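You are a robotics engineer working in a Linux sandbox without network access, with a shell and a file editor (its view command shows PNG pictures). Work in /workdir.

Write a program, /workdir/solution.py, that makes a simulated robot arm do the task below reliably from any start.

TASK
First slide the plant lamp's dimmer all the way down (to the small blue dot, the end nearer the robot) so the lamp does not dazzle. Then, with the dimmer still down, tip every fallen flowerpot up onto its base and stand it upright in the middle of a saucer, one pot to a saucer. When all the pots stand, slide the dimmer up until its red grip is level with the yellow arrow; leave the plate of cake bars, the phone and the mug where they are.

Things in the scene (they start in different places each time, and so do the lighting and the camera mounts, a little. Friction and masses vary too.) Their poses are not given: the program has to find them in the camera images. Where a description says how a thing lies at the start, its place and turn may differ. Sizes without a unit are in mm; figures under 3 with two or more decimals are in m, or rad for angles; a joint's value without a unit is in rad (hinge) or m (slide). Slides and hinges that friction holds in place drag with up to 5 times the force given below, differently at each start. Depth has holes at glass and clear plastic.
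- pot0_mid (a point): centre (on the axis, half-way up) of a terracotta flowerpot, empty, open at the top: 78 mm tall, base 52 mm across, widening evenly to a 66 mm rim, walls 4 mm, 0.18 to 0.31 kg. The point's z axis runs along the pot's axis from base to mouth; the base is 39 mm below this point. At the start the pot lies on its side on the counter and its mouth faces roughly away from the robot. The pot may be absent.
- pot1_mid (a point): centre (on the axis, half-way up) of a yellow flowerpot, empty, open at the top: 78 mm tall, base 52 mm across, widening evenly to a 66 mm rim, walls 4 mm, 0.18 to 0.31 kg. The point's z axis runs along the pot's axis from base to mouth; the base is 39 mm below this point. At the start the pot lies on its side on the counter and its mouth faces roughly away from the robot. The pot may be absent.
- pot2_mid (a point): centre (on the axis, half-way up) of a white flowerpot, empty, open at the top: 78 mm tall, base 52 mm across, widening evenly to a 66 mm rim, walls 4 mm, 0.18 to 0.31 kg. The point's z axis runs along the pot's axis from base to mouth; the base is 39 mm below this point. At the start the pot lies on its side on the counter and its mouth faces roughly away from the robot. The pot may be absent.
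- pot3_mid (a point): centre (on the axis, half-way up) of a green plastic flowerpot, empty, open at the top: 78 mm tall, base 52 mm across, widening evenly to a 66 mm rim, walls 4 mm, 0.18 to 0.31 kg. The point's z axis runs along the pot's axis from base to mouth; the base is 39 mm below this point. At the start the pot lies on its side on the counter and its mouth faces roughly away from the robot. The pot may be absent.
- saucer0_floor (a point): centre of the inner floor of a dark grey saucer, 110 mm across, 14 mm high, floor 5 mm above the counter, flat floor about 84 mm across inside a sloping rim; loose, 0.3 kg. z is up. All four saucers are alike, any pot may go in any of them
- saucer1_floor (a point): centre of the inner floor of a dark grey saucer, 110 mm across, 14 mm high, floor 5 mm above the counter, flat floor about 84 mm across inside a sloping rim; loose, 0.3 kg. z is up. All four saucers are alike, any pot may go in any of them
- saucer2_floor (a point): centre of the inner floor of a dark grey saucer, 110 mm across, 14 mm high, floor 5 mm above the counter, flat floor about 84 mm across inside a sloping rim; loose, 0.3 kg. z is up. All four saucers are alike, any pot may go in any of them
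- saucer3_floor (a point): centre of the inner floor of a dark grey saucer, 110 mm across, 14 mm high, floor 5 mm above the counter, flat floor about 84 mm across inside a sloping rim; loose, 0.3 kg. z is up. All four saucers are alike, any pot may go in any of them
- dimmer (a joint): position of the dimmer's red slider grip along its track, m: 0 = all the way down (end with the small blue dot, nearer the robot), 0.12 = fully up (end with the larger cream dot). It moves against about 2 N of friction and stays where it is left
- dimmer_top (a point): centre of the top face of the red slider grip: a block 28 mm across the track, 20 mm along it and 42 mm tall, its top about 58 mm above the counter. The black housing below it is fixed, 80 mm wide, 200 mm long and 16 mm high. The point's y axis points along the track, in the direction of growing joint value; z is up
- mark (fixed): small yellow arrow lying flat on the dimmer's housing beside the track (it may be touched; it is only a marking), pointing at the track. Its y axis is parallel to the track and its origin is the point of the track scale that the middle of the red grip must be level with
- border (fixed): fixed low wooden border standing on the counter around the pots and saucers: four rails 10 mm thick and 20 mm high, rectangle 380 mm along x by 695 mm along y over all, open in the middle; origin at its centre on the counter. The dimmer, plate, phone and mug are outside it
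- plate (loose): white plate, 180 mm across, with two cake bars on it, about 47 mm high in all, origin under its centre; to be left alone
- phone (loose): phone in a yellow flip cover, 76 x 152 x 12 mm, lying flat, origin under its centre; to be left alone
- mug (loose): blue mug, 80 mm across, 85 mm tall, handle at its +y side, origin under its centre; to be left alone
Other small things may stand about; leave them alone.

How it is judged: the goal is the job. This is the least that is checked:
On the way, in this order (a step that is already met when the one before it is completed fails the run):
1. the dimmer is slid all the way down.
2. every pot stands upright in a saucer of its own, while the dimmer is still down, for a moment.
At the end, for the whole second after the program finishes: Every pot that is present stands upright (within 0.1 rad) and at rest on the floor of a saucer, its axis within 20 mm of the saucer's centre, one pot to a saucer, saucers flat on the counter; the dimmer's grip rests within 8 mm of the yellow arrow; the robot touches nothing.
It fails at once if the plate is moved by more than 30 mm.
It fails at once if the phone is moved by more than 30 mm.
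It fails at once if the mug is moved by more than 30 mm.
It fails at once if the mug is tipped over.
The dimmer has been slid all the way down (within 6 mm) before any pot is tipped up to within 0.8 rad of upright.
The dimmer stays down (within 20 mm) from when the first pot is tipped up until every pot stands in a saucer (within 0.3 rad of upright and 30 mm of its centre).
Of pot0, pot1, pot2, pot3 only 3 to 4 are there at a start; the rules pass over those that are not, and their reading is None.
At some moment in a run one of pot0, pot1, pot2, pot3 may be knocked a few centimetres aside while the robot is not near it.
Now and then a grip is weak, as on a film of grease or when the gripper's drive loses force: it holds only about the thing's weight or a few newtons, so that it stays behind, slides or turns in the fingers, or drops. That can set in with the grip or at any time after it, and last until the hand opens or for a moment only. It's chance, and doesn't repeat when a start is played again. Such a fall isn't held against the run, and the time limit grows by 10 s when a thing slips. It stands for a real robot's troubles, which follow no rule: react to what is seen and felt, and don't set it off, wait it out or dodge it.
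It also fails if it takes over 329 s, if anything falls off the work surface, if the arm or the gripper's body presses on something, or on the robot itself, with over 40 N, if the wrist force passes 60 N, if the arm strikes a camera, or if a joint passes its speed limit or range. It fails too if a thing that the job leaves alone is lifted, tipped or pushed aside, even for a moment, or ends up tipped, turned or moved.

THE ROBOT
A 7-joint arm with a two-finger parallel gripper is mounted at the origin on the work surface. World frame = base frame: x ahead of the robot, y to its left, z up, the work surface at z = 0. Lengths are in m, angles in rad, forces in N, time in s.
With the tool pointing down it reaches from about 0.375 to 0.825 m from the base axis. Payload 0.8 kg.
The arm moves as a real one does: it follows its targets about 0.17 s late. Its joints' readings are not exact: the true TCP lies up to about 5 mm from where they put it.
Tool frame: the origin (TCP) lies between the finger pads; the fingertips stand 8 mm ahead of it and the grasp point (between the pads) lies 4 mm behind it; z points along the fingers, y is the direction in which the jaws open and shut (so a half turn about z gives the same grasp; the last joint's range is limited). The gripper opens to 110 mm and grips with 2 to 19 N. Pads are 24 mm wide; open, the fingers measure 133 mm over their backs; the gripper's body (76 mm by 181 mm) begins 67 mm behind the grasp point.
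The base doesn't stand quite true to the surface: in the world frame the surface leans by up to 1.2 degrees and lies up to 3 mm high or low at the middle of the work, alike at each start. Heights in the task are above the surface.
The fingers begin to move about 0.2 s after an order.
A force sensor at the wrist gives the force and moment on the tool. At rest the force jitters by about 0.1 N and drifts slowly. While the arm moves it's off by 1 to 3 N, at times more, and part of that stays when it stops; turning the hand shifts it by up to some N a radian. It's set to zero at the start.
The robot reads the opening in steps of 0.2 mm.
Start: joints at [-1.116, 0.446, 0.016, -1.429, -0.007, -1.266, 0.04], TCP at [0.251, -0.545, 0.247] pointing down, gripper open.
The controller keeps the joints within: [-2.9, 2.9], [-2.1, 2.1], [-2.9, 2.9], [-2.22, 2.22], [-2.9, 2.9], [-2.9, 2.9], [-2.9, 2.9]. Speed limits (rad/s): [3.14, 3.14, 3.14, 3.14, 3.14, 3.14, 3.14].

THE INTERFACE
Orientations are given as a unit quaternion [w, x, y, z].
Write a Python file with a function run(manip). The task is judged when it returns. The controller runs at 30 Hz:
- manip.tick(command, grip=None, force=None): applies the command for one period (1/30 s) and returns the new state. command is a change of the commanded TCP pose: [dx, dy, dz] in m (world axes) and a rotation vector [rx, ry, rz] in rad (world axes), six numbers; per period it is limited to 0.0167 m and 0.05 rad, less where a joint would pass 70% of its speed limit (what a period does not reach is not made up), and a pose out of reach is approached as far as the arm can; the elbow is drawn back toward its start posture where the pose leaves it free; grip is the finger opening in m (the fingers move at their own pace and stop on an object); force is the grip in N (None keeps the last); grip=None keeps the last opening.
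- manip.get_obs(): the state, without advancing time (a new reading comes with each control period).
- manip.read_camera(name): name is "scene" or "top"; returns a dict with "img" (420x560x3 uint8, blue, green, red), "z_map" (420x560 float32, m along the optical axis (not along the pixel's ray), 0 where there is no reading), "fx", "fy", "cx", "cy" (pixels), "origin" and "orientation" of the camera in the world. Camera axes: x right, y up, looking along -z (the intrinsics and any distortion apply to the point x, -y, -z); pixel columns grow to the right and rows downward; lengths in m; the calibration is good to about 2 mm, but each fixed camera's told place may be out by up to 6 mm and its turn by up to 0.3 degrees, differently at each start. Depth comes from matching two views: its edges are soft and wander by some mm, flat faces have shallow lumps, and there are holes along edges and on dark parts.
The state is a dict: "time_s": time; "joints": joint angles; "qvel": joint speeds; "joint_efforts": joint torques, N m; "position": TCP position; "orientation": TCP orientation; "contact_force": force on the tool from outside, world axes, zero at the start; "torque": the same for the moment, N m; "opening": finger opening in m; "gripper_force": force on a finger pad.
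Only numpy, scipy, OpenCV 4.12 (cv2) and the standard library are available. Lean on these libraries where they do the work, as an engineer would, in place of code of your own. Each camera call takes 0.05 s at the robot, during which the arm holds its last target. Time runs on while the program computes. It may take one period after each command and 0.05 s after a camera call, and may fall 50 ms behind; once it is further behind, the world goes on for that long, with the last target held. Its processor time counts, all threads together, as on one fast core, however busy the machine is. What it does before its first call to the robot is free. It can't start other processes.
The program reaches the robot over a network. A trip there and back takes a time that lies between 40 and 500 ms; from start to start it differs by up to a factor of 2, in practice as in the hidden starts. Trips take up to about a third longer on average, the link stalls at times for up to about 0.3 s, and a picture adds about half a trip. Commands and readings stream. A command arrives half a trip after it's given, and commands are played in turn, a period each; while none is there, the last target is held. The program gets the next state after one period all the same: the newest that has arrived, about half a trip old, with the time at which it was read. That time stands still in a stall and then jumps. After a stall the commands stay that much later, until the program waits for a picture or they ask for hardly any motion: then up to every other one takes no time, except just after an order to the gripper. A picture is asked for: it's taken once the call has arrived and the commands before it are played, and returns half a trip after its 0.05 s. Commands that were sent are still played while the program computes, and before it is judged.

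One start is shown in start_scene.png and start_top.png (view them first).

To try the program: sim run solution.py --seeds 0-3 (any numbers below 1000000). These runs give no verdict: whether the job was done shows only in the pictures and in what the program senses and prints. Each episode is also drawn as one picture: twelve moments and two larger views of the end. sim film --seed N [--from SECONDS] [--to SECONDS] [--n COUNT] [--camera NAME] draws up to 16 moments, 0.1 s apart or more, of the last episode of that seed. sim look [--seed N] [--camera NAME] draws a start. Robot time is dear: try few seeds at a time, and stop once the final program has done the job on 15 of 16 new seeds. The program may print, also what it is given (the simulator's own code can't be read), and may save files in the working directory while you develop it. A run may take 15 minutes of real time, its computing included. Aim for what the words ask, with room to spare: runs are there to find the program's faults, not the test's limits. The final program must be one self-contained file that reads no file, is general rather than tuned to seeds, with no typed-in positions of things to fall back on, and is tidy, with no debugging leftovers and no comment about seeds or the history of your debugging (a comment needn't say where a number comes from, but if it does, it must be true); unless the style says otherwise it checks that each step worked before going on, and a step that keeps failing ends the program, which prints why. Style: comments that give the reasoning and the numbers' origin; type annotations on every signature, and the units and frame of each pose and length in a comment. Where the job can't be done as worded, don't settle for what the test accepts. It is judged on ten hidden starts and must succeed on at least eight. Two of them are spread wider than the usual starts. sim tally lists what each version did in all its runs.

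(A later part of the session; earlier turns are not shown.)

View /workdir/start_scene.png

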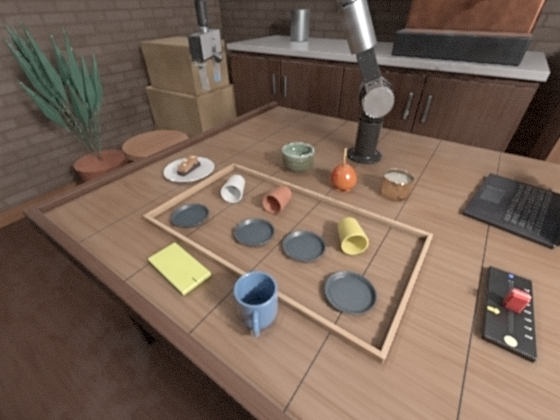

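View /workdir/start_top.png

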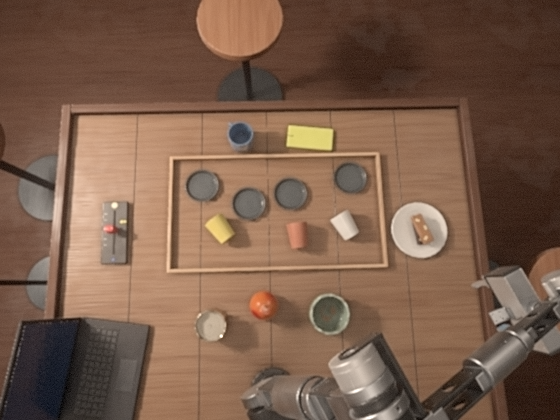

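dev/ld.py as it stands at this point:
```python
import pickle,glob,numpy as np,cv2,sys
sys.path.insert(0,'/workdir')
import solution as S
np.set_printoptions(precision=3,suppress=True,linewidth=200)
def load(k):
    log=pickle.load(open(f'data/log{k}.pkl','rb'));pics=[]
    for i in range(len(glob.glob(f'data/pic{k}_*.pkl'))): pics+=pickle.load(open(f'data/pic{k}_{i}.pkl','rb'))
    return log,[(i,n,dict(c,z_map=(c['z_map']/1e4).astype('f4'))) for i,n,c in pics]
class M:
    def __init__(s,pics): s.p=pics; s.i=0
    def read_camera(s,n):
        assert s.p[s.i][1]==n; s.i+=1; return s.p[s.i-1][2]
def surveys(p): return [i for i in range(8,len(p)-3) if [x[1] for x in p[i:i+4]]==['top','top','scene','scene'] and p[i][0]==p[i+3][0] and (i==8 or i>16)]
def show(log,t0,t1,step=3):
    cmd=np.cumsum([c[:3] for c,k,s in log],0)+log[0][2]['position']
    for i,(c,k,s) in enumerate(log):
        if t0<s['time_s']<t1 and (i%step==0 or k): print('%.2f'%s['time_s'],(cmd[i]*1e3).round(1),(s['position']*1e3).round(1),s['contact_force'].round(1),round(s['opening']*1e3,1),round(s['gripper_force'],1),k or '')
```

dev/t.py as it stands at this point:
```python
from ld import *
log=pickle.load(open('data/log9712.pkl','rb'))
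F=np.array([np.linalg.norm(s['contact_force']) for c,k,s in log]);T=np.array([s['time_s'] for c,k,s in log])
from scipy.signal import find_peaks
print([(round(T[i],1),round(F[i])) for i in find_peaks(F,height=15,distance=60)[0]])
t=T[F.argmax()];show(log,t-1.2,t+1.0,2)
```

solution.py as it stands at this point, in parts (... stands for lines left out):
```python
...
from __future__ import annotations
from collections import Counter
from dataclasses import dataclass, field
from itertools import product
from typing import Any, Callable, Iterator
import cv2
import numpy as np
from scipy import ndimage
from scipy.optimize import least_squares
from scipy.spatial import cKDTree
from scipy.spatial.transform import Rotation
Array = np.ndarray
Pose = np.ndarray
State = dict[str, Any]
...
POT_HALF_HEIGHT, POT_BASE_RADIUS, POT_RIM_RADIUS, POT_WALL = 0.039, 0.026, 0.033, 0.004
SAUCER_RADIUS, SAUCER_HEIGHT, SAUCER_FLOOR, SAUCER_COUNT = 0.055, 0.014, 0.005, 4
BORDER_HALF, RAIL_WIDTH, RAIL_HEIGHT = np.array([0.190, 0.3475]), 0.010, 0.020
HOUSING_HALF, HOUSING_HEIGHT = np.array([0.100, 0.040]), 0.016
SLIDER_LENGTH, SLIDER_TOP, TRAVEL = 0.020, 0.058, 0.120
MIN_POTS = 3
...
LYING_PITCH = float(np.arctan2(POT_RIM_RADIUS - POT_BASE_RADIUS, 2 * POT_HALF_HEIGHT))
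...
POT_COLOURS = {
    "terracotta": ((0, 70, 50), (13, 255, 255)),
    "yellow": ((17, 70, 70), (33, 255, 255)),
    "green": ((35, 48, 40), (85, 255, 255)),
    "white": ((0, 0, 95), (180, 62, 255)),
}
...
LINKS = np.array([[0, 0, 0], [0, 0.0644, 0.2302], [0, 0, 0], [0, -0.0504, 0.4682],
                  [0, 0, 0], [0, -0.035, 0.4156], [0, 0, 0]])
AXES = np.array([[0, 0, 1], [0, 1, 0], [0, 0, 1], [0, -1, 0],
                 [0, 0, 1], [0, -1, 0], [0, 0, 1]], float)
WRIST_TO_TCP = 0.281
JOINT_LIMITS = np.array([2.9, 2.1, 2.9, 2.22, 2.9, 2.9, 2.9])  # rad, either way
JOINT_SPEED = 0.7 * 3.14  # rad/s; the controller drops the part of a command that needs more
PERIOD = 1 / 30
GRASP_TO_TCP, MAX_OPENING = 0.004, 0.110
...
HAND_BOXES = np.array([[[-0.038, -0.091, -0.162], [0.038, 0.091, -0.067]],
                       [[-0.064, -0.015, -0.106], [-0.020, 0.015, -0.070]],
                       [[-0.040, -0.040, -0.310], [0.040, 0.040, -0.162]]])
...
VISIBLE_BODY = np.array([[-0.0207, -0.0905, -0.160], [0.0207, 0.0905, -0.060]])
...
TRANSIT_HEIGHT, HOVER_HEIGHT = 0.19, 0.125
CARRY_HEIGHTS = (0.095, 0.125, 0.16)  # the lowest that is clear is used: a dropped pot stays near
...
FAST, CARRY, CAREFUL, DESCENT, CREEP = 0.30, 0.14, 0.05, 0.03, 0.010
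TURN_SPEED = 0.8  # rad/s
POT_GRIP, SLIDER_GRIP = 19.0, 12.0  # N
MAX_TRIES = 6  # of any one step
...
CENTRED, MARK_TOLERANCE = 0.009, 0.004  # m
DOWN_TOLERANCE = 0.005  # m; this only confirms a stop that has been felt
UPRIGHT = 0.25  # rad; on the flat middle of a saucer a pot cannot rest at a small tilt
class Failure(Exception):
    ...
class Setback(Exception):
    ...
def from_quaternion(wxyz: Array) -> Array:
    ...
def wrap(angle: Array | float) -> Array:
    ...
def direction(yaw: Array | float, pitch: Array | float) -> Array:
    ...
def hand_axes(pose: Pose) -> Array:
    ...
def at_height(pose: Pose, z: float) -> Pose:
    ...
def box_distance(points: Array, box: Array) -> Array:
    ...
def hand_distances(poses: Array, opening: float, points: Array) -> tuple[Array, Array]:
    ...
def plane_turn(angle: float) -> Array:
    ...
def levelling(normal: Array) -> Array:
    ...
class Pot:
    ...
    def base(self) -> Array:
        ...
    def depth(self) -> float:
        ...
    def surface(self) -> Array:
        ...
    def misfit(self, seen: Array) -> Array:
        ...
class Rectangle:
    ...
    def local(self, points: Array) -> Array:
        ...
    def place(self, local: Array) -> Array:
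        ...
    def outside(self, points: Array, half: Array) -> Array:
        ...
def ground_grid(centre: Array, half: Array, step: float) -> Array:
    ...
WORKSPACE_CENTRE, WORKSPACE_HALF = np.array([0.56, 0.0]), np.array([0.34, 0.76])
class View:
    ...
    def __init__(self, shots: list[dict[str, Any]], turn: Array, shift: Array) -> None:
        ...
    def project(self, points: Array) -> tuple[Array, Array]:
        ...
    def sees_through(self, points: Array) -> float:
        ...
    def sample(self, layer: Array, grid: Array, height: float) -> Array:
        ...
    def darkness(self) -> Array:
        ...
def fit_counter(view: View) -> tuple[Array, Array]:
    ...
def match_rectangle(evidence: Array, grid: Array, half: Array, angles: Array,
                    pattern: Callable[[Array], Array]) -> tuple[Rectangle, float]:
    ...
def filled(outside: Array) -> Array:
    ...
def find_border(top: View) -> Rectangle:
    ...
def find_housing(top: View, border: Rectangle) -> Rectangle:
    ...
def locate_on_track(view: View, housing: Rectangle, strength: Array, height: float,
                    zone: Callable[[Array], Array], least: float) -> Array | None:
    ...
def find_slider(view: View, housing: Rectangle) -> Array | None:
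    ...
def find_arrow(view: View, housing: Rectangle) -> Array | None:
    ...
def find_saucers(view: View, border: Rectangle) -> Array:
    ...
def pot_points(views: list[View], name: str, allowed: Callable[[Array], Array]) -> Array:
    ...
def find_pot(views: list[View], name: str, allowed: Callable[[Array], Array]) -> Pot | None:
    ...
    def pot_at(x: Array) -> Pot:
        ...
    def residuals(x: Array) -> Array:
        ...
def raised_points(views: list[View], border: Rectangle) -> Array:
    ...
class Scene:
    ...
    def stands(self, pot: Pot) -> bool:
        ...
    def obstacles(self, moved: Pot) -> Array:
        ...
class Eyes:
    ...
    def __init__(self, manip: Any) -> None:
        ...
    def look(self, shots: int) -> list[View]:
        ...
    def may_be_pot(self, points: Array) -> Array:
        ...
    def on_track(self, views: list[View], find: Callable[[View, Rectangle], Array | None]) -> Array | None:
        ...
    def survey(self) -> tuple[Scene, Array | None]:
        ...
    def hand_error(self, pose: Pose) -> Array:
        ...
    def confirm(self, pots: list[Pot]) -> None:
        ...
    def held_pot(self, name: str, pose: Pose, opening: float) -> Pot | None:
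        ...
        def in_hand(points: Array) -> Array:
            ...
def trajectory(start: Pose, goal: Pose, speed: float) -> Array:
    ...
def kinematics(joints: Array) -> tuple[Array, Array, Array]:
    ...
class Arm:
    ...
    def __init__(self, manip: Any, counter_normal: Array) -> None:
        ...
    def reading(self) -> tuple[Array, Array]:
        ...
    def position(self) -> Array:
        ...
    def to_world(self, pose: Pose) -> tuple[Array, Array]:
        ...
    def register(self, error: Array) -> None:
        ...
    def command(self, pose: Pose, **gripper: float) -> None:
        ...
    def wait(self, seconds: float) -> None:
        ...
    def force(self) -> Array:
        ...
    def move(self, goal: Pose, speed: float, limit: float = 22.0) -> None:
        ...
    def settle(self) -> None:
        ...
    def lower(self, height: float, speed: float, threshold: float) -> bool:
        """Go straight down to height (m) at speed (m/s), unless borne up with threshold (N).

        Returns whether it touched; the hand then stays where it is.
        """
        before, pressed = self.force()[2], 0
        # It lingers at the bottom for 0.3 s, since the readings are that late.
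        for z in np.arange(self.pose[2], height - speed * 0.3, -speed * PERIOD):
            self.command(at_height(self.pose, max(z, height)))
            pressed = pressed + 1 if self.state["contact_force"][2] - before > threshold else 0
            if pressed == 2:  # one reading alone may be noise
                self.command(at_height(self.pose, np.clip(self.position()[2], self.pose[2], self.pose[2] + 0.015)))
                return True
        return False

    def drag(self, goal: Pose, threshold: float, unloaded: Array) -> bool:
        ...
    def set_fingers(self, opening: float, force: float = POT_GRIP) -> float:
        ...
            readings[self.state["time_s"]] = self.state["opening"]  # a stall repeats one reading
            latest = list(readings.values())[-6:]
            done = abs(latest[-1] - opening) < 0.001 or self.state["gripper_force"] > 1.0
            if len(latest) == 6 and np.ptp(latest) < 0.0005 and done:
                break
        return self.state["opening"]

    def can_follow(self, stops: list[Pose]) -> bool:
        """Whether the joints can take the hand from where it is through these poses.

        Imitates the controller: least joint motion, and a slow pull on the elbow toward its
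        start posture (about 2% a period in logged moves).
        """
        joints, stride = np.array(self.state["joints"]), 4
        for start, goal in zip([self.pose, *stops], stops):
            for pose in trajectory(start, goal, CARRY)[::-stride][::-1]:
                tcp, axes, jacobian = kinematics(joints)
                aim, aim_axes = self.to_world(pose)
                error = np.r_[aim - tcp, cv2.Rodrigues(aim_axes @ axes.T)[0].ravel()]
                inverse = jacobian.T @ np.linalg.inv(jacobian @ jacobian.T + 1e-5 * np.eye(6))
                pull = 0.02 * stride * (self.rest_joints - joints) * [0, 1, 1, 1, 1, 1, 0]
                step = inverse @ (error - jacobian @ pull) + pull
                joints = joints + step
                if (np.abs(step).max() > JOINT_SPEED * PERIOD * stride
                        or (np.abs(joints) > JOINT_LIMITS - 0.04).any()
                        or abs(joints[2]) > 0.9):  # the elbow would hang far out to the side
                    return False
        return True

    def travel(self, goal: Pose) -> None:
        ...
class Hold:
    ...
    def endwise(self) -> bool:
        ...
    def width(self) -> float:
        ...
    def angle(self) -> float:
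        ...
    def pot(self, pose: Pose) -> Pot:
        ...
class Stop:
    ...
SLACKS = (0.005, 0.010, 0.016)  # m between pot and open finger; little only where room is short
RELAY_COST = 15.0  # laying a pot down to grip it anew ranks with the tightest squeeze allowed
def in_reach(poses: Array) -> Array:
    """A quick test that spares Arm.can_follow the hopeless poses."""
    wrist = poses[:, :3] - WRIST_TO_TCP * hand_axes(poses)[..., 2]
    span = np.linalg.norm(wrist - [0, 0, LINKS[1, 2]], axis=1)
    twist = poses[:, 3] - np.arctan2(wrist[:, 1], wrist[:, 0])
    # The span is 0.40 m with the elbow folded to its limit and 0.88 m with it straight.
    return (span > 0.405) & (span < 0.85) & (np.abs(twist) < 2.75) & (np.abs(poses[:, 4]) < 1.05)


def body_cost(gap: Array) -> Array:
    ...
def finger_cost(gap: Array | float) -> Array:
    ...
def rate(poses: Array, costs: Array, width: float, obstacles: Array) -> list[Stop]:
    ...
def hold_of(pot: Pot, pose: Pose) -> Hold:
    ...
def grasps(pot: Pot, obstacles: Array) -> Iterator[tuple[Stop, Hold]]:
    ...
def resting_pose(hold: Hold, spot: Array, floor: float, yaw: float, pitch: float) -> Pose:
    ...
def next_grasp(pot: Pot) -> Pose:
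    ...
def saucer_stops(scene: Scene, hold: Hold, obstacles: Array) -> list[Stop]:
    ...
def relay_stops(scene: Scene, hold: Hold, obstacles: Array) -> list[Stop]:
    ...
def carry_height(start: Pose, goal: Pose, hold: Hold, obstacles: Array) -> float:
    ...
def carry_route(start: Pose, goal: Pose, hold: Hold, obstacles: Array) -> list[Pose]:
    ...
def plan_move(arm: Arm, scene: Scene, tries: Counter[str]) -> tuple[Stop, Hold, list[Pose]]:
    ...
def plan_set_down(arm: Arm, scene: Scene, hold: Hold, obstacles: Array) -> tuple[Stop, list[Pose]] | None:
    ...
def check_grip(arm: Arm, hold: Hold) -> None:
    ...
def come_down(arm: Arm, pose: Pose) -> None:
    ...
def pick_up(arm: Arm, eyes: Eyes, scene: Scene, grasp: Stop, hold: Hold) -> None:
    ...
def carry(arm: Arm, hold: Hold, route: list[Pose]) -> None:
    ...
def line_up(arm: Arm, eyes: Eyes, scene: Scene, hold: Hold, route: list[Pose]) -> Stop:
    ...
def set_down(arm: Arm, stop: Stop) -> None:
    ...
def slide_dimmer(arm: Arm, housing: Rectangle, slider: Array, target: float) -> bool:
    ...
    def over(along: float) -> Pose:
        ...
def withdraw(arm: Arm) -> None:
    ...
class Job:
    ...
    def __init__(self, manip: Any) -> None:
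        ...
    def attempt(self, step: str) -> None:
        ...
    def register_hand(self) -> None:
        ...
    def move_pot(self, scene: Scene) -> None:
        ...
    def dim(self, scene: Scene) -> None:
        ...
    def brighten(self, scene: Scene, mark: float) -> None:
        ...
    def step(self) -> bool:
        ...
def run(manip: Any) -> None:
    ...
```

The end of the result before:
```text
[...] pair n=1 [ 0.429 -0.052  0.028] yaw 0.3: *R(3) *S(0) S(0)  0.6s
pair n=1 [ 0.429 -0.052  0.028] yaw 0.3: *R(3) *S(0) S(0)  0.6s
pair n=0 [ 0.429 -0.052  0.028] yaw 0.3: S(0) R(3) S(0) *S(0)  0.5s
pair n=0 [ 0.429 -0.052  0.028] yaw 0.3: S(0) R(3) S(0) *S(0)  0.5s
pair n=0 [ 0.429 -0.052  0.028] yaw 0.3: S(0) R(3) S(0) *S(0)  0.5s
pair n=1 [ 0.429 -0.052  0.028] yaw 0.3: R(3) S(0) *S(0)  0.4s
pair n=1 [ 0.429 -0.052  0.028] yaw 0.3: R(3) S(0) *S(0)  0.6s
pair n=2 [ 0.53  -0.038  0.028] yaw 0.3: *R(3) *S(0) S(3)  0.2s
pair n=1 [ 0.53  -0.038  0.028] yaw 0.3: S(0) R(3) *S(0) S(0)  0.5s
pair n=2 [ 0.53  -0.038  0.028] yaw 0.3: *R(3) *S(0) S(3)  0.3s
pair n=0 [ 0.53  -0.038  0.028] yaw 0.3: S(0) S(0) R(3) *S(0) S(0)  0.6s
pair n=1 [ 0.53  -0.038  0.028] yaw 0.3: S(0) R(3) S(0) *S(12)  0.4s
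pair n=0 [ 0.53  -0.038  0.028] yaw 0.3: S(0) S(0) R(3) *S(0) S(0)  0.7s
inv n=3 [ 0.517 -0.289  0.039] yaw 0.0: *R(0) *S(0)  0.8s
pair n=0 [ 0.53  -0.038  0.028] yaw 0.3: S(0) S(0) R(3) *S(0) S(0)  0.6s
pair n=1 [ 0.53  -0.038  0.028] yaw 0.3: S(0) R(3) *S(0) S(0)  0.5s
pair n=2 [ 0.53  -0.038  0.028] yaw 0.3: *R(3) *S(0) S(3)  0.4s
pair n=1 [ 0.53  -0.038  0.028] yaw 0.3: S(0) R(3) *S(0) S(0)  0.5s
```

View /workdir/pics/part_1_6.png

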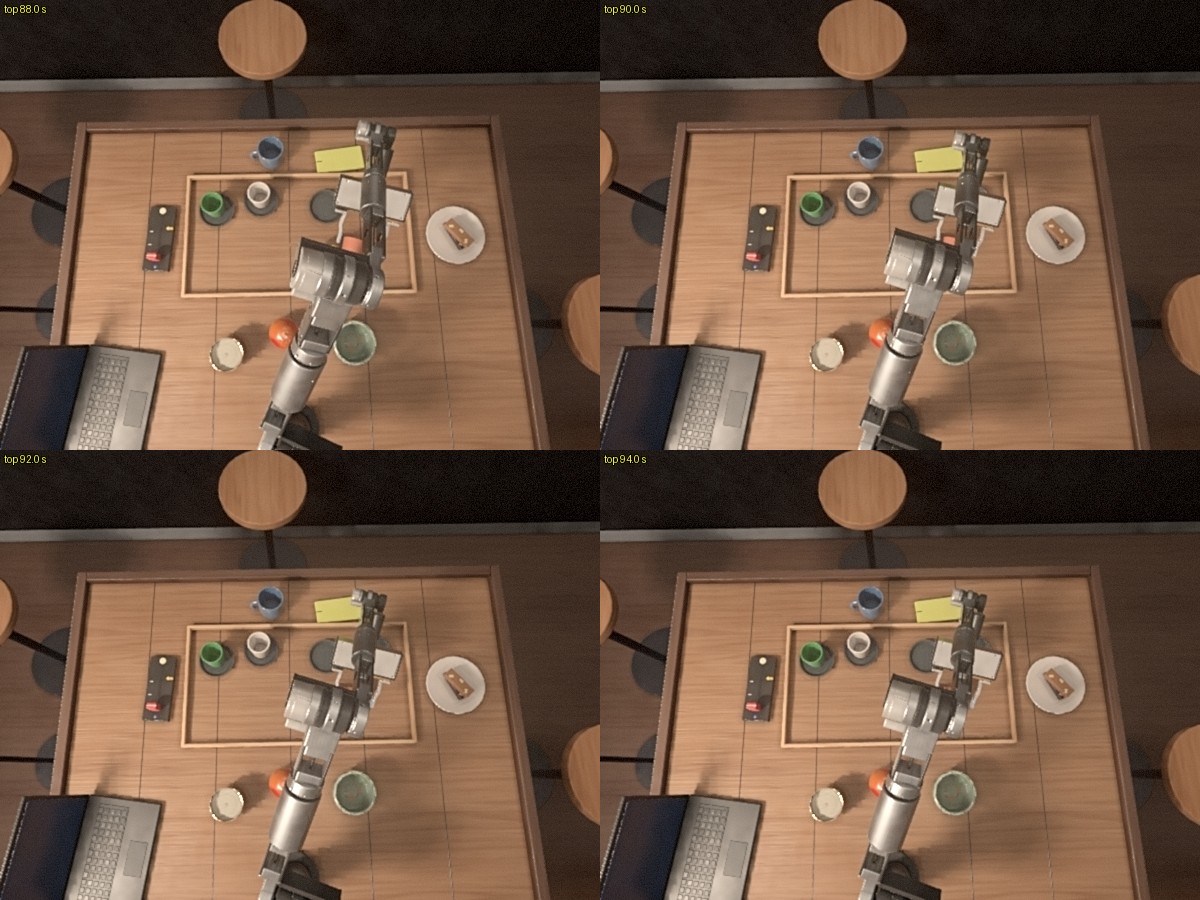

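```bash
cd /workdir; rm -f data/pic*; F="s/array//g;s/Stop(cost=//;s/  */ /g"; sim run dev/dbg.py --seeds 6 | sed "$F" | grep -v 'lower (F'; sim run dev/touch.py --seeds 10 | sed "$F"| grep -v 'lower (F'
```

```text
seed 6: ran (211.61 s, 7.5 s of it while the program computed)
 peaks (forces smoothed over 0.04 s; joint_speed as a share of its limit): {'wrist_N': 31.91, 'joint_speed': 0.59}
 printed:
 survey (([34.616, -2.133]), ([ 32.407, -29.333]), [('w', ([0.529, 0.079, 0.028]), ([ 0.995, -0.089, 0.055]), 128.5), ('t', ([ 0.46 , -0.268, 0.029]), ([ 0.977, -0.204, 0.056]), 184.5), ('g', ([0.454, 0.239, 0.028]), ([0.963, 0.257, 0.078]), 173.5), ('y', ([ 0.462, -0.116, 0.028]), ([ 0.912, -0.398, 0.097]), 171.0)], 4)
 hand_error [ 0.329 -5.707 -0.882]
 8.3 s: slide the dimmer down
 survey (([-59.282, -1.748]), ([ 32.298, -28.447]), [('y', ([ 0.463, -0.11 , 0.029]), ([ 0.981, -0.172, 0.095]), 170.6), ('w', ([0.529, 0.079, 0.028]), ([ 0.993, -0.096, 0.063]), 128.5), ('t', ([ 0.48 , -0.184, 0.029]), ([ 0.973, -0.228, 0.034]), 167.8), ('g', ([0.456, 0.238, 0.028]), ([0.956, 0.278, 0.096]), 172.1)], 4)
 plan_move (0.0, pose=([ 0.533, 0.079, 0.029, -0.097, -0.716]), opening=0.098), ([0.658, 0.089, 0.095, 0.135, 0.793]))
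 31.4 s: move the white pot
 held_pot (([1.725, 1.159, 0.959]), ([-0.052, 0.037, 0.998]), 0.0621)
 plan_set_down 1.239316569268667, pose=([0.655, 0.09 , 0.044, 0.135, 0.746]), opening=0.098)
 lower (True, ([0.656, 0.09 , 0.046]), ([-2.025, -0.193, 1.399]), 0.062084)
 survey (([-59.396, -1.797]), ([ 32.305, -28.445]), [('w', 2.0, 0.008), ('y', ([ 0.463, -0.11 , 0.028]), ([ 0.981, -0.162, 0.103]), 170.6), ('t', ([ 0.481, -0.184, 0.029]), ([ 0.97 , -0.239, 0.054]), 167.7), ('g', ([0.455, 0.239, 0.028]), ([0.966, 0.254, 0.057]), 173.1)], 4)
 plan_move (0.4834059190333853, pose=([ 0.459, 0.24 , 0.029, 0.257, -0.838]), opening=0.098), ([0.628, 0.229, 0.095, 0.349, 0.676]))
 60.0 s: move the green pot
 72.5 s: recover: the green pot is not in the fingers
 survey (([-59.351, -1.936]), ([ 32.367, -28.489]), [('w', 2.0, 0.019), ('y', ([ 0.463, -0.11 , 0.028]), ([ 0.984, -0.154, 0.088]), 170.4), ('t', ([ 0.481, -0.184, 0.029]), ([ 0.972, -0.227, 0.069]), 167.1), ('g', ([0.47 , 0.244, 0.028]), ([0.969, 0.236, 0.07 ]), 157.9)], 4)
 plan_move (1.3885904700632383, pose=([ 0.474, 0.245, 0.029, 0.239, -0.838]), opening=0.08600000000000001), ([0.628, 0.229, 0.095, 0.349, 0.663]))
 81.6 s: move the green pot
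 held_pot (([ 2.292, -0.245, 0.896]), ([-0.023, 0.005, 1. ]), 0.0621)
 plan_set_down 0.9465863375620593, pose=([0.625, 0.227, 0.043, 0.349, 0.643]), opening=0.098)
 lower (True, ([0.627, 0.228, 0.046]), ([-2.926, -0.433, 1.661]), 0.062084)
 survey (([-59.499, -2.046]), ([ 32.293, -28.529]), [('g', 0.9, 0.066), ('w', 4.1, 0.023), ('y', ([ 0.462, -0.111, 0.028]), ([ 0.987, -0.133, 0.089]), 171.1), ('t', ([ 0.481, -0.184, 0.029]), ([ 0.964, -0.257, 0.062]), 167.6)], 4)
 plan_move (3.0, pose=([ 0.481, -0.184, 0.053, -1.831, 0. ]), opening=0.11), ([ 0.475, -0.27 , 0.095, -2.088, 0. ]))
 111.9 s: move the terracotta pot
 held_pot (([ 1.135, -2.688, 22.703]), ([ 0.854, -0.518, 0.035]), 0.0774)
 plan_set_down 15.0, pose=([ 0.473, -0.268, 0.054, -2.088, 0. ]), opening=0.11)
 lower (True, ([ 0.473, -0.268, 0.053]), ([-1.018, 0.177, 5.004]), 0.077356)
 survey (([-59.41 , -2.009]), ([ 32.221, -28.465]), [('g', 0.7, 0.062), ('w', 4.4, 0.014), ('t', ([ 0.474, -0.266, 0.028]), ([ 0.874, -0.484, 0.047]), 170.4), ('y', ([ 0.462, -0.111, 0.028]), ([ 0.986, -0.132, 0.101]), 171.2)], 4)
 plan_move (0.0, pose=([ 0.466, -0.112, 0.028, -0.133, -0.716]), opening=0.098), ([ 0.634, -0.115, 0.095, -0.18 , 0.754]))
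 127.6 s: move the yellow pot
 held_pot (([-0.082, 0.073, 1.853]), ([0.036, 0.014, 0.999]), 0.0619)
 plan_set_down 1.2413899285494956, pose=([ 0.632, -0.115, 0.045, -0.18 , 0.788]), opening=0.098)
 lower (True, ([ 0.633, -0.115, 0.046]), ([-1.244, 0.351, 2.541]), 0.061918)
 survey (([-59.422, -2.044]), ([ 32.25 , -28.507]), [('g', 1.2, 0.057), ('w', 4.0, 0.019), ('t', ([ 0.474, -0.267, 0.029]), ([ 0.884, -0.463, 0.067]), 171.9), ('y', 1.3, 0.027)], 4)
 plan_move (0.0, pose=([ 0.477, -0.269, 0.029, -0.483, -0.716]), opening=0.098), ([ 0.646, -0.265, 0.095, 0.11 , 0.788]))
 153.2 s: move the terracotta pot
 held_pot (([6.24 , 1.187, 1.044]), ([0.049, 0.01 , 0.999]), 0.0603)
 plan_set_down 4.337569637321662, pose=([ 0.641, -0.263, 0.04 , -0.24 , 0.837]), opening=0.098)
 173.1 s: recover: the hand does not reach its pose
 survey (([-59.372, -2.09 ]), ([ 32.299, -28.499]), [('g', 2.0, 0.045), ('w', 4.0, 0.011), ('y', 2.2, 0.044), ('t', 1.6, 0.029)], 4)
 181.1 s: slide the dimmer to the arrow
 survey (([31.094, -2.018]), ([ 32.402, -29.454]), [('g', 1.3, 0.046), ('w', 4.2, 0.012), ('t', 1.7, 0.042), ('y', 1.1, 0.023)], 4)
 done: every pot stands in a saucer and the dimmer is at its arrow
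 log 9712
seed 6 drawn, picture: /workdir/pics/film_20_6.png
1 run
seed 10: ran (213.37 s, 6.83 s of it while the program computed)
 peaks (forces smoothed over 0.04 s; joint_speed as a share of its limit): {'wrist_N': 25.46, 'joint_speed': 0.5}
 printed:
 survey (([35.395, -1.747]), ([ -8.787, -27.912]), [('y', ([0.47 , 0.055, 0.03 ]), ([ 0.945, -0.323, 0.053]), 166.1), ('g', ([0.446, 0.207, 0.029]), ([ 0.96 , -0.268, 0.086]), 170.4), ('w', ([ 0.447, -0.163, 0.029]), ([ 0.954, -0.297, 0.05 ]), 189.8), ('t', ([ 0.484, -0.29 , 0.029]), ([0.997, 0.06 , 0.053]), 134.0)], 4)
 hand_error [-2.904 -2.608 -0.59 ]
 8.4 s: slide the dimmer down
 survey (([-57.451, -2.64 ]), ([ -8.795, -27.946]), [('y', ([0.515, 0.047, 0.029]), ([ 0.924, -0.38 , 0.047]), 124.7), ('w', ([ 0.447, -0.163, 0.029]), ([ 0.942, -0.326, 0.083]), 189.5), ('g', ([0.446, 0.206, 0.029]), ([ 0.962, -0.261, 0.075]), 170.4), ('t', ([ 0.485, -0.29 , 0.029]), ([0.996, 0.055, 0.067]), 133.7)], 4)
 lower (True, ([ 0.424, -0.228, 0.052]), ([-0.015, -0.262, 5.981]), 0.077356)
 TOUCH terracotta white
 survey (([-57.474, -2.603]), ([ -8.707, -27.985]), [('y', ([0.515, 0.047, 0.029]), ([ 0.932, -0.358, 0.057]), 125.0), ('w', ([ 0.447, -0.163, 0.029]), ([ 0.939, -0.336, 0.071]), 189.3), ('g', ([0.446, 0.206, 0.028]), ([ 0.957, -0.272, 0.1 ]), 170.8), ('t', ([ 0.424, -0.229, 0.029]), ([ 0.971, -0.234, 0.058]), 194.5)], 4)
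 plan_move (0.0, pose=([ 0.519, 0.045, 0.029, -0.367, -0.716]), opening=0.098), ([0.632, 0.091, 0.095, 0.143, 0.799]))
 60.8 s: move the yellow pot
 held_pot (([ 1.559, -0.26 , 2.322]), ([-0.03 , -0.009, 1. ]), 0.0622)
 plan_set_down 1.1876897936455597, pose=([0.629, 0.09 , 0.045, 0.143, 0.768]), opening=0.098)
 lower (True, ([0.63 , 0.09 , 0.047]), ([-0.069, -0.775, 2.272]), 0.06225)
 survey (([-57.407, -2.648]), ([ -8.716, -27.922]), [('y', 2.0, 0.029), ('g', ([0.446, 0.206, 0.029]), ([ 0.963, -0.26 , 0.07 ]), 170.6), ('w', ([ 0.447, -0.163, 0.028]), ([ 0.937, -0.338, 0.083]), 189.0), ('t', ([ 0.423, -0.228, 0.029]), ([ 0.964, -0.261, 0.043]), 195.4)], 4)
 plan_move (0.0, pose=([0.45 , 0.205, 0.029, 2.878, 0.785]), opening=0.098), ([ 0.614, 0.237, 0.095, 0.368, -0.715]))
 85.7 s: move the green pot
 held_pot (([ 3.471, -1.806, 3.887]), ([0.015, 0.044, 0.999]), 0.0624)
 plan_set_down 0.9386229219887443, pose=([ 0.614, 0.235, 0.049, 0.368, -0.685]), opening=0.098)
 lower (True, ([0.614, 0.235, 0.047]), ([-0.622, -1.335, 1.202]), 0.062416)
 survey (([-57.378, -2.571]), ([ -8.713, -27.921]), [('g', 4.8, 0.023), ('y', 2.1, 0.043), ('w', ([ 0.447, -0.162, 0.028]), ([ 0.946, -0.317, 0.063]), 189.1), ('t', ([ 0.423, -0.228, 0.029]), ([ 0.978, -0.204, 0.044]), 195.3)], 4)
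 plan_move (3.0, pose=([ 0.447, -0.162, 0.052, -1.894, 0. ]), opening=0.11), ([ 0.475, -0.055, 0.095, -1.686, 0. ]))
 119.8 s: move the white pot
 held_pot (([-1.662, -6.14 , 22.759]), ([ 0.983, -0.11 , 0.146]), 0.0772)
 plan_set_down 15.0, pose=([ 0.469, -0.056, 0.054, -1.686, 0. ]), opening=0.11)
 lower (True, ([ 0.469, -0.056, 0.056]), ([-1.629, 0.476, 5.731]), 0.07553)
 survey (([-57.447, -2.594]), ([ -8.726, -27.926]), [('g', 4.8, 0.017), ('y', 2.3, 0.051), ('w', ([ 0.473, -0.056, 0.029]), ([ 0.995, -0.101, 0.02 ]), 164.9), ('t', ([ 0.423, -0.228, 0.029]), ([ 0.964, -0.263, 0.05 ]), 195.9)], 4)
 plan_move (0.0, pose=([ 0.427, -0.229, 0.029, -0.266, -0.716]), opening=0.098), ([ 0.616, -0.263, 0.095, -0.404, 0.805]))
 136.8 s: move the terracotta pot
 held_pot (([ 0.311, 1.06 , -0.823]), ([-0.032, -0.033, 0.999]), 0.0616)
 plan_set_down 1.4090609438261692, pose=([ 0.616, -0.262, 0.043, -0.404, 0.788]), opening=0.098)
 lower (True, ([ 0.617, -0.262, 0.045]), ([ 0.174, -0.666, 2.486]), 0.061586)
 survey (([-57.443, -2.597]), ([ -8.772, -27.931]), [('g', 4.8, 0.008), ('y', 2.5, 0.056), ('w', ([ 0.473, -0.056, 0.029]), ([ 0.991, -0.129, 0.032]), 164.8), ('t', 1.5, 0.02)], 4)
 plan_move (0.0, pose=([ 0.477, -0.056, 0.029, -0.129, -0.716]), opening=0.098), ([ 0.629, -0.11 , 0.095, -0.173, 0.823]))
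 160.2 s: move the white pot
 held_pot (([0.8 , 0.194, 0.526]), ([-0.006, -0.005, 1. ]), 0.0619)
 plan_set_down 1.4082640057180156, pose=([ 0.628, -0.11 , 0.044, -0.173, 0.818]), opening=0.098)
 lower (True, ([ 0.629, -0.11 , 0.046]), ([ 1.509, -1.257, 1.605]), 0.061918)
 survey (([-57.417, -2.645]), ([ -8.72, -27.91]), [('g', 4.7, 0.03), ('y', 2.0, 0.047), ('w', 1.1, 0.063), ('t', 1.5, 0.034)], 4)
 184.3 s: slide the dimmer to the arrow
 survey (([-8.105, -0.994]), ([ -8.346, -28.952]), [('g', 3.6, 0.005), ('y', 2.4, 0.052), ('w', 1.3, 0.058), ('t', 1.9, 0.02)], 4)
 done: every pot stands in a saucer and the dimmer is at its arrow
 log 181
seed 10 drawn, picture: /workdir/pics/film_21_10.png
1 run
```

```bash
cd /workdir; cat > dev/t.py <<'E'
from ld import *
log=pickle.load(open('data/log9712.pkl','rb'))
cmd=np.cumsum([c[:3] for c,k,s in log],0)+log[0][2]['position']
for i,(c,k,s) in enumerate(log):
    if 160<s['time_s']<175 and i%8==0: print('%.1f'%s['time_s'],s['joints'].round(2),np.abs(s['qvel']).max().round(3),(cmd[i]*1e3).round(),(s['position']*1e3).round(),s['opening'])
s0=log[0][2]
class G:
    def get_obs(s): return s0
arm=S.Arm(G(),np.array([0,0,1.]))
import inspect
src=inspect.getsource(S.Arm.can_follow).replace("return False","return (joints,step,pose)").replace("    def can","def can",1)
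import textwrap
ns=dict(S.__dict__);exec(textwrap.dedent(inspect.getsource(S.Arm.can_follow)).replace("return False","return (joints,step,pose)"),ns)
for g,p in (([.477,-.269,.029,-.483,-.716],[.646,-.265,.045,-.39,.788]),([.45,.205,.029,-.264,-.716],[.614,.237,.045,.368,.8])):
  for d in(0,.15,-.15,.5):
    g=np.array(g);q=np.array(p)+[0,0,0,d,0];print(d,ns['can_follow'](arm,[S.at_height(g,.19),g,S.at_height(g,.095),S.at_height(q,.095),q]))
E
python3 dev/t.py
```

```text
160.1 [-0.53  0.94  0.11 -1.25 -0.06 -1.66  0.07] 0.044 [ 474. -261.   38.] [ 474. -261.   44.] 0.09794
160.3 [-0.53  0.96  0.11 -1.25 -0.06 -1.64  0.06] 0.044 [ 474. -261.   30.] [ 474. -262.   36.] 0.09794
160.6 [-0.53  0.97  0.1  -1.25 -0.06 -1.63  0.06] 0.024 [ 474. -261.   28.] [ 474. -261.   29.] 0.09794
160.9 [-0.53  0.97  0.1  -1.25 -0.06 -1.63  0.06] 0.005 [ 474. -261.   28.] [ 474. -262.   28.] 0.09794
161.2 [-0.52  0.97  0.1  -1.25 -0.05 -1.63  0.06] 0.005 [ 474. -261.   28.] [ 474. -261.   28.] 0.076858
161.4 [-0.52  0.97  0.1  -1.25 -0.05 -1.63  0.06] 0.006 [ 474. -261.   28.] [ 474. -261.   28.] 0.061918
161.7 [-0.52  0.97  0.1  -1.25 -0.05 -1.64  0.06] 0.091 [ 474. -261.   57.] [ 473. -261.   28.] 0.061918
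161.9 [-0.52  0.92  0.1  -1.25 -0.05 -1.69  0.06] 0.25 [ 473. -261.   94.] [ 472. -260.   67.] 0.061918
162.2 [-0.52  0.88  0.1  -1.24 -0.05 -1.72  0.05] 0.056 [ 487. -262.   94.] [ 475. -261.   92.] 0.061918
162.5 [-0.5   0.86  0.1  -1.24 -0.08 -1.65  0.02] 0.444 [ 519. -264.   94.] [ 495. -266.   95.] 0.061918
162.8 [-0.47  0.8   0.1  -1.28 -0.11 -1.48 -0.05] 0.81 [ 562. -265.   94.] [ 530. -268.   95.] 0.061918
163.0 [-0.45  0.73  0.12 -1.36 -0.13 -1.23 -0.16] 1.088 [ 605. -263.   94.] [ 574. -268.   96.] 0.061918
163.3 [-0.49  0.65  0.16 -1.49 -0.08 -0.92 -0.32] 1.177 [ 636. -260.   95.] [ 616. -263.   96.] 0.061918
163.6 [-0.6   0.6   0.25 -1.62  0.04 -0.61 -0.54] 1.091 [ 646. -258.   95.] [ 643. -259.   97.] 0.061918
163.8 [-0.8   0.57  0.44 -1.77  0.22 -0.35 -0.79] 0.923 [ 647. -258.   96.] [ 649. -259.   96.] 0.061918
164.1 [-1.03  0.59  0.69 -1.89  0.34 -0.16 -0.98] 0.77 [ 647. -258.   96.] [ 649. -261.   99.] 0.061918
164.3 [-1.12  0.61  0.8  -1.93  0.36 -0.09 -1.03] 0.115 [ 647. -258.   96.] [ 648. -261.   99.] 0.060922
164.9 [-1.13  0.62  0.81 -1.94  0.36 -0.08 -1.04] 0.004 [ 647. -258.   96.] [ 647. -258.   96.] 0.060258
165.2 [-1.13  0.62  0.81 -1.94  0.36 -0.08 -1.04] 0.009 [ 647. -258.   96.] [ 647. -258.   96.] 0.060258
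165.5 [-1.1   0.61  0.79 -1.97  0.4  -0.   -0.99] 0.739 [ 643. -257.   96.] [ 647. -258.   94.] 0.060258
165.7 [-0.93  0.56  0.65 -2.01  0.53  0.19 -0.88] 0.451 [ 643. -257.   96.] [ 644. -254.   93.] 0.060258
166.0 [-0.88  0.55  0.6  -2.02  0.54  0.22 -0.82] 0.105 [ 643. -257.   96.] [ 643. -256.   94.] 0.060258
166.3 [-0.86  0.54  0.58 -2.02  0.52  0.23 -0.8 ] 0.088 [ 643. -257.   96.] [ 642. -257.   96.] 0.060258
166.5 [-0.85  0.54  0.57 -2.02  0.5   0.23 -0.78] 0.087 [ 643. -257.   96.] [ 643. -257.   96.] 0.060258
166.8 [-0.84  0.54  0.56 -2.02  0.48  0.22 -0.75] 0.083 [ 643. -257.   96.] [ 643. -257.   96.] 0.060258
167.1 [-0.84  0.54  0.55 -2.02  0.46  0.22 -0.73] 0.08 [ 643. -257.   96.] [ 643. -257.   96.] 0.060258
167.3 [-0.83  0.54  0.54 -2.02  0.44  0.22 -0.71] 0.075 [ 642. -257.   96.] [ 643. -257.   96.] 0.060258
167.6 [-0.82  0.54  0.53 -2.02  0.42  0.22 -0.69] 0.072 [ 642. -257.   96.] [ 642. -257.   96.] 0.060258
167.9 [-0.81  0.54  0.52 -2.02  0.41  0.22 -0.67] 0.071 [ 642. -257.   96.] [ 642. -257.   96.] 0.060258
168.1 [-0.8   0.54  0.51 -2.02  0.39  0.22 -0.65] 0.067 [ 642. -257.   96.] [ 642. -257.   96.] 0.060258
168.4 [-0.8   0.54  0.5  -2.02  0.37  0.22 -0.63] 0.062 [ 642. -257.   96.] [ 642. -257.   96.] 0.060258
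168.7 [-0.79  0.54  0.49 -2.02  0.36  0.22 -0.62] 0.061 [ 642. -257.   96.] [ 642. -257.   96.] 0.060258
168.9 [-0.78  0.54  0.49 -2.02  0.34  0.22 -0.6 ] 0.057 [ 642. -257.   96.] [ 642. -257.   96.] 0.060258
169.2 [-0.78  0.54  0.48 -2.02  0.33  0.22 -0.58] 0.058 [ 642. -257.   96.] [ 642. -257.   96.] 0.060258
169.5 [-0.77  0.54  0.47 -2.02  0.32  0.22 -0.57] 0.054 [ 642. -257.   96.] [ 642. -257.   96.] 0.060258
169.7 [-0.77  0.53  0.47 -2.02  0.31  0.22 -0.55] 0.051 [ 642. -257.   96.] [ 642. -257.   96.] 0.060258
170.0 [-0.76  0.53  0.46 -2.02  0.29  0.22 -0.54] 0.049 [ 643. -257.   96.] [ 642. -257.   96.] 0.060258
170.3 [-0.76  0.53  0.45 -2.02  0.28  0.22 -0.53] 0.046 [ 643. -257.   96.] [ 642. -257.   96.] 0.060258
170.5 [-0.75  0.53  0.45 -2.02  0.27  0.22 -0.51] 0.047 [ 643. -257.   96.] [ 642. -257.   96.] 0.060258
170.8 [-0.75  0.53  0.44 -2.02  0.26  0.22 -0.5 ] 0.042 [ 643. -257.   96.] [ 642. -257.   96.] 0.060258
171.1 [-0.74  0.53  0.44 -2.02  0.25  0.22 -0.49] 0.042 [ 643. -257.   96.] [ 643. -257.   96.] 0.060258
171.3 [-0.74  0.53  0.43 -2.02  0.24  0.22 -0.48] 0.04 [ 643. -257.   96.] [ 643. -257.   96.] 0.060258
171.6 [-0.73  0.53  0.42 -2.02  0.23  0.22 -0.47] 0.039 [ 643. -257.   96.] [ 643. -257.   96.] 0.060258
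171.9 [-0.73  0.53  0.42 -2.02  0.22  0.22 -0.46] 0.036 [ 643. -257.   96.] [ 643. -257.   96.] 0.060258
172.1 [-0.73  0.53  0.41 -2.02  0.21  0.22 -0.45] 0.035 [ 643. -257.   96.] [ 643. -257.   96.] 0.060258
172.4 [-0.72  0.53  0.41 -2.02  0.21  0.22 -0.44] 0.035 [ 643. -257.   96.] [ 643. -257.   96.] 0.060258
172.7 [-0.72  0.53  0.41 -2.02  0.2   0.23 -0.43] 0.031 [ 643. -257.   96.] [ 643. -257.   96.] 0.060258
172.9 [-0.72  0.53  0.4  -2.02  0.19  0.23 -0.42] 0.032 [ 643. -257.   96.] [ 643. -257.   96.] 0.060258
173.2 [-0.71  0.53  0.4  -2.02  0.18  0.23 -0.41] 0.031 [ 643. -257.   96.] [ 643. -257.   96.] 0.060258
173.5 [-0.71  0.53  0.39 -2.02  0.17  0.23 -0.4 ] 0.028 [ 643. -257.   96.] [ 643. -257.   96.] 0.060258
173.7 [-0.71  0.53  0.39 -2.02  0.17  0.23 -0.4 ] 0.013 [ 643. -257.   93.] [ 643. -257.   96.] 0.060258
174.0 [-0.7   0.53  0.39 -2.02  0.17  0.23 -0.39] 0.024 [ 643. -257.   85.] [ 643. -257.   96.] 0.060258
174.3 [-0.7   0.54  0.39 -2.02  0.16  0.24 -0.39] 0.075 [ 643. -257.   77.] [ 643. -257.   93.] 0.060258
174.5 [-0.7   0.56  0.38 -2.03  0.15  0.26 -0.38] 0.069 [ 643. -257.   69.] [ 643. -257.   83.] 0.060258
174.8 [-0.69  0.58  0.37 -2.03  0.12  0.27 -0.36] 0.08 [ 643. -257.   61.] [ 643. -257.   75.] 0.060258
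0 True
0.15 True
-0.15 True
0.5 True
0 True
0.15 True
-0.15 True
0.5 (array([-0.474,  0.593,  0.901, -2.04 ,  0.331, -0.048, -1.016]), array([-0.048,  0.023,  0.057, -0.019,  0.002,  0.036, -0.024]), array([0.614, 0.237, 0.095, 0.868, 0.79 ]))
```

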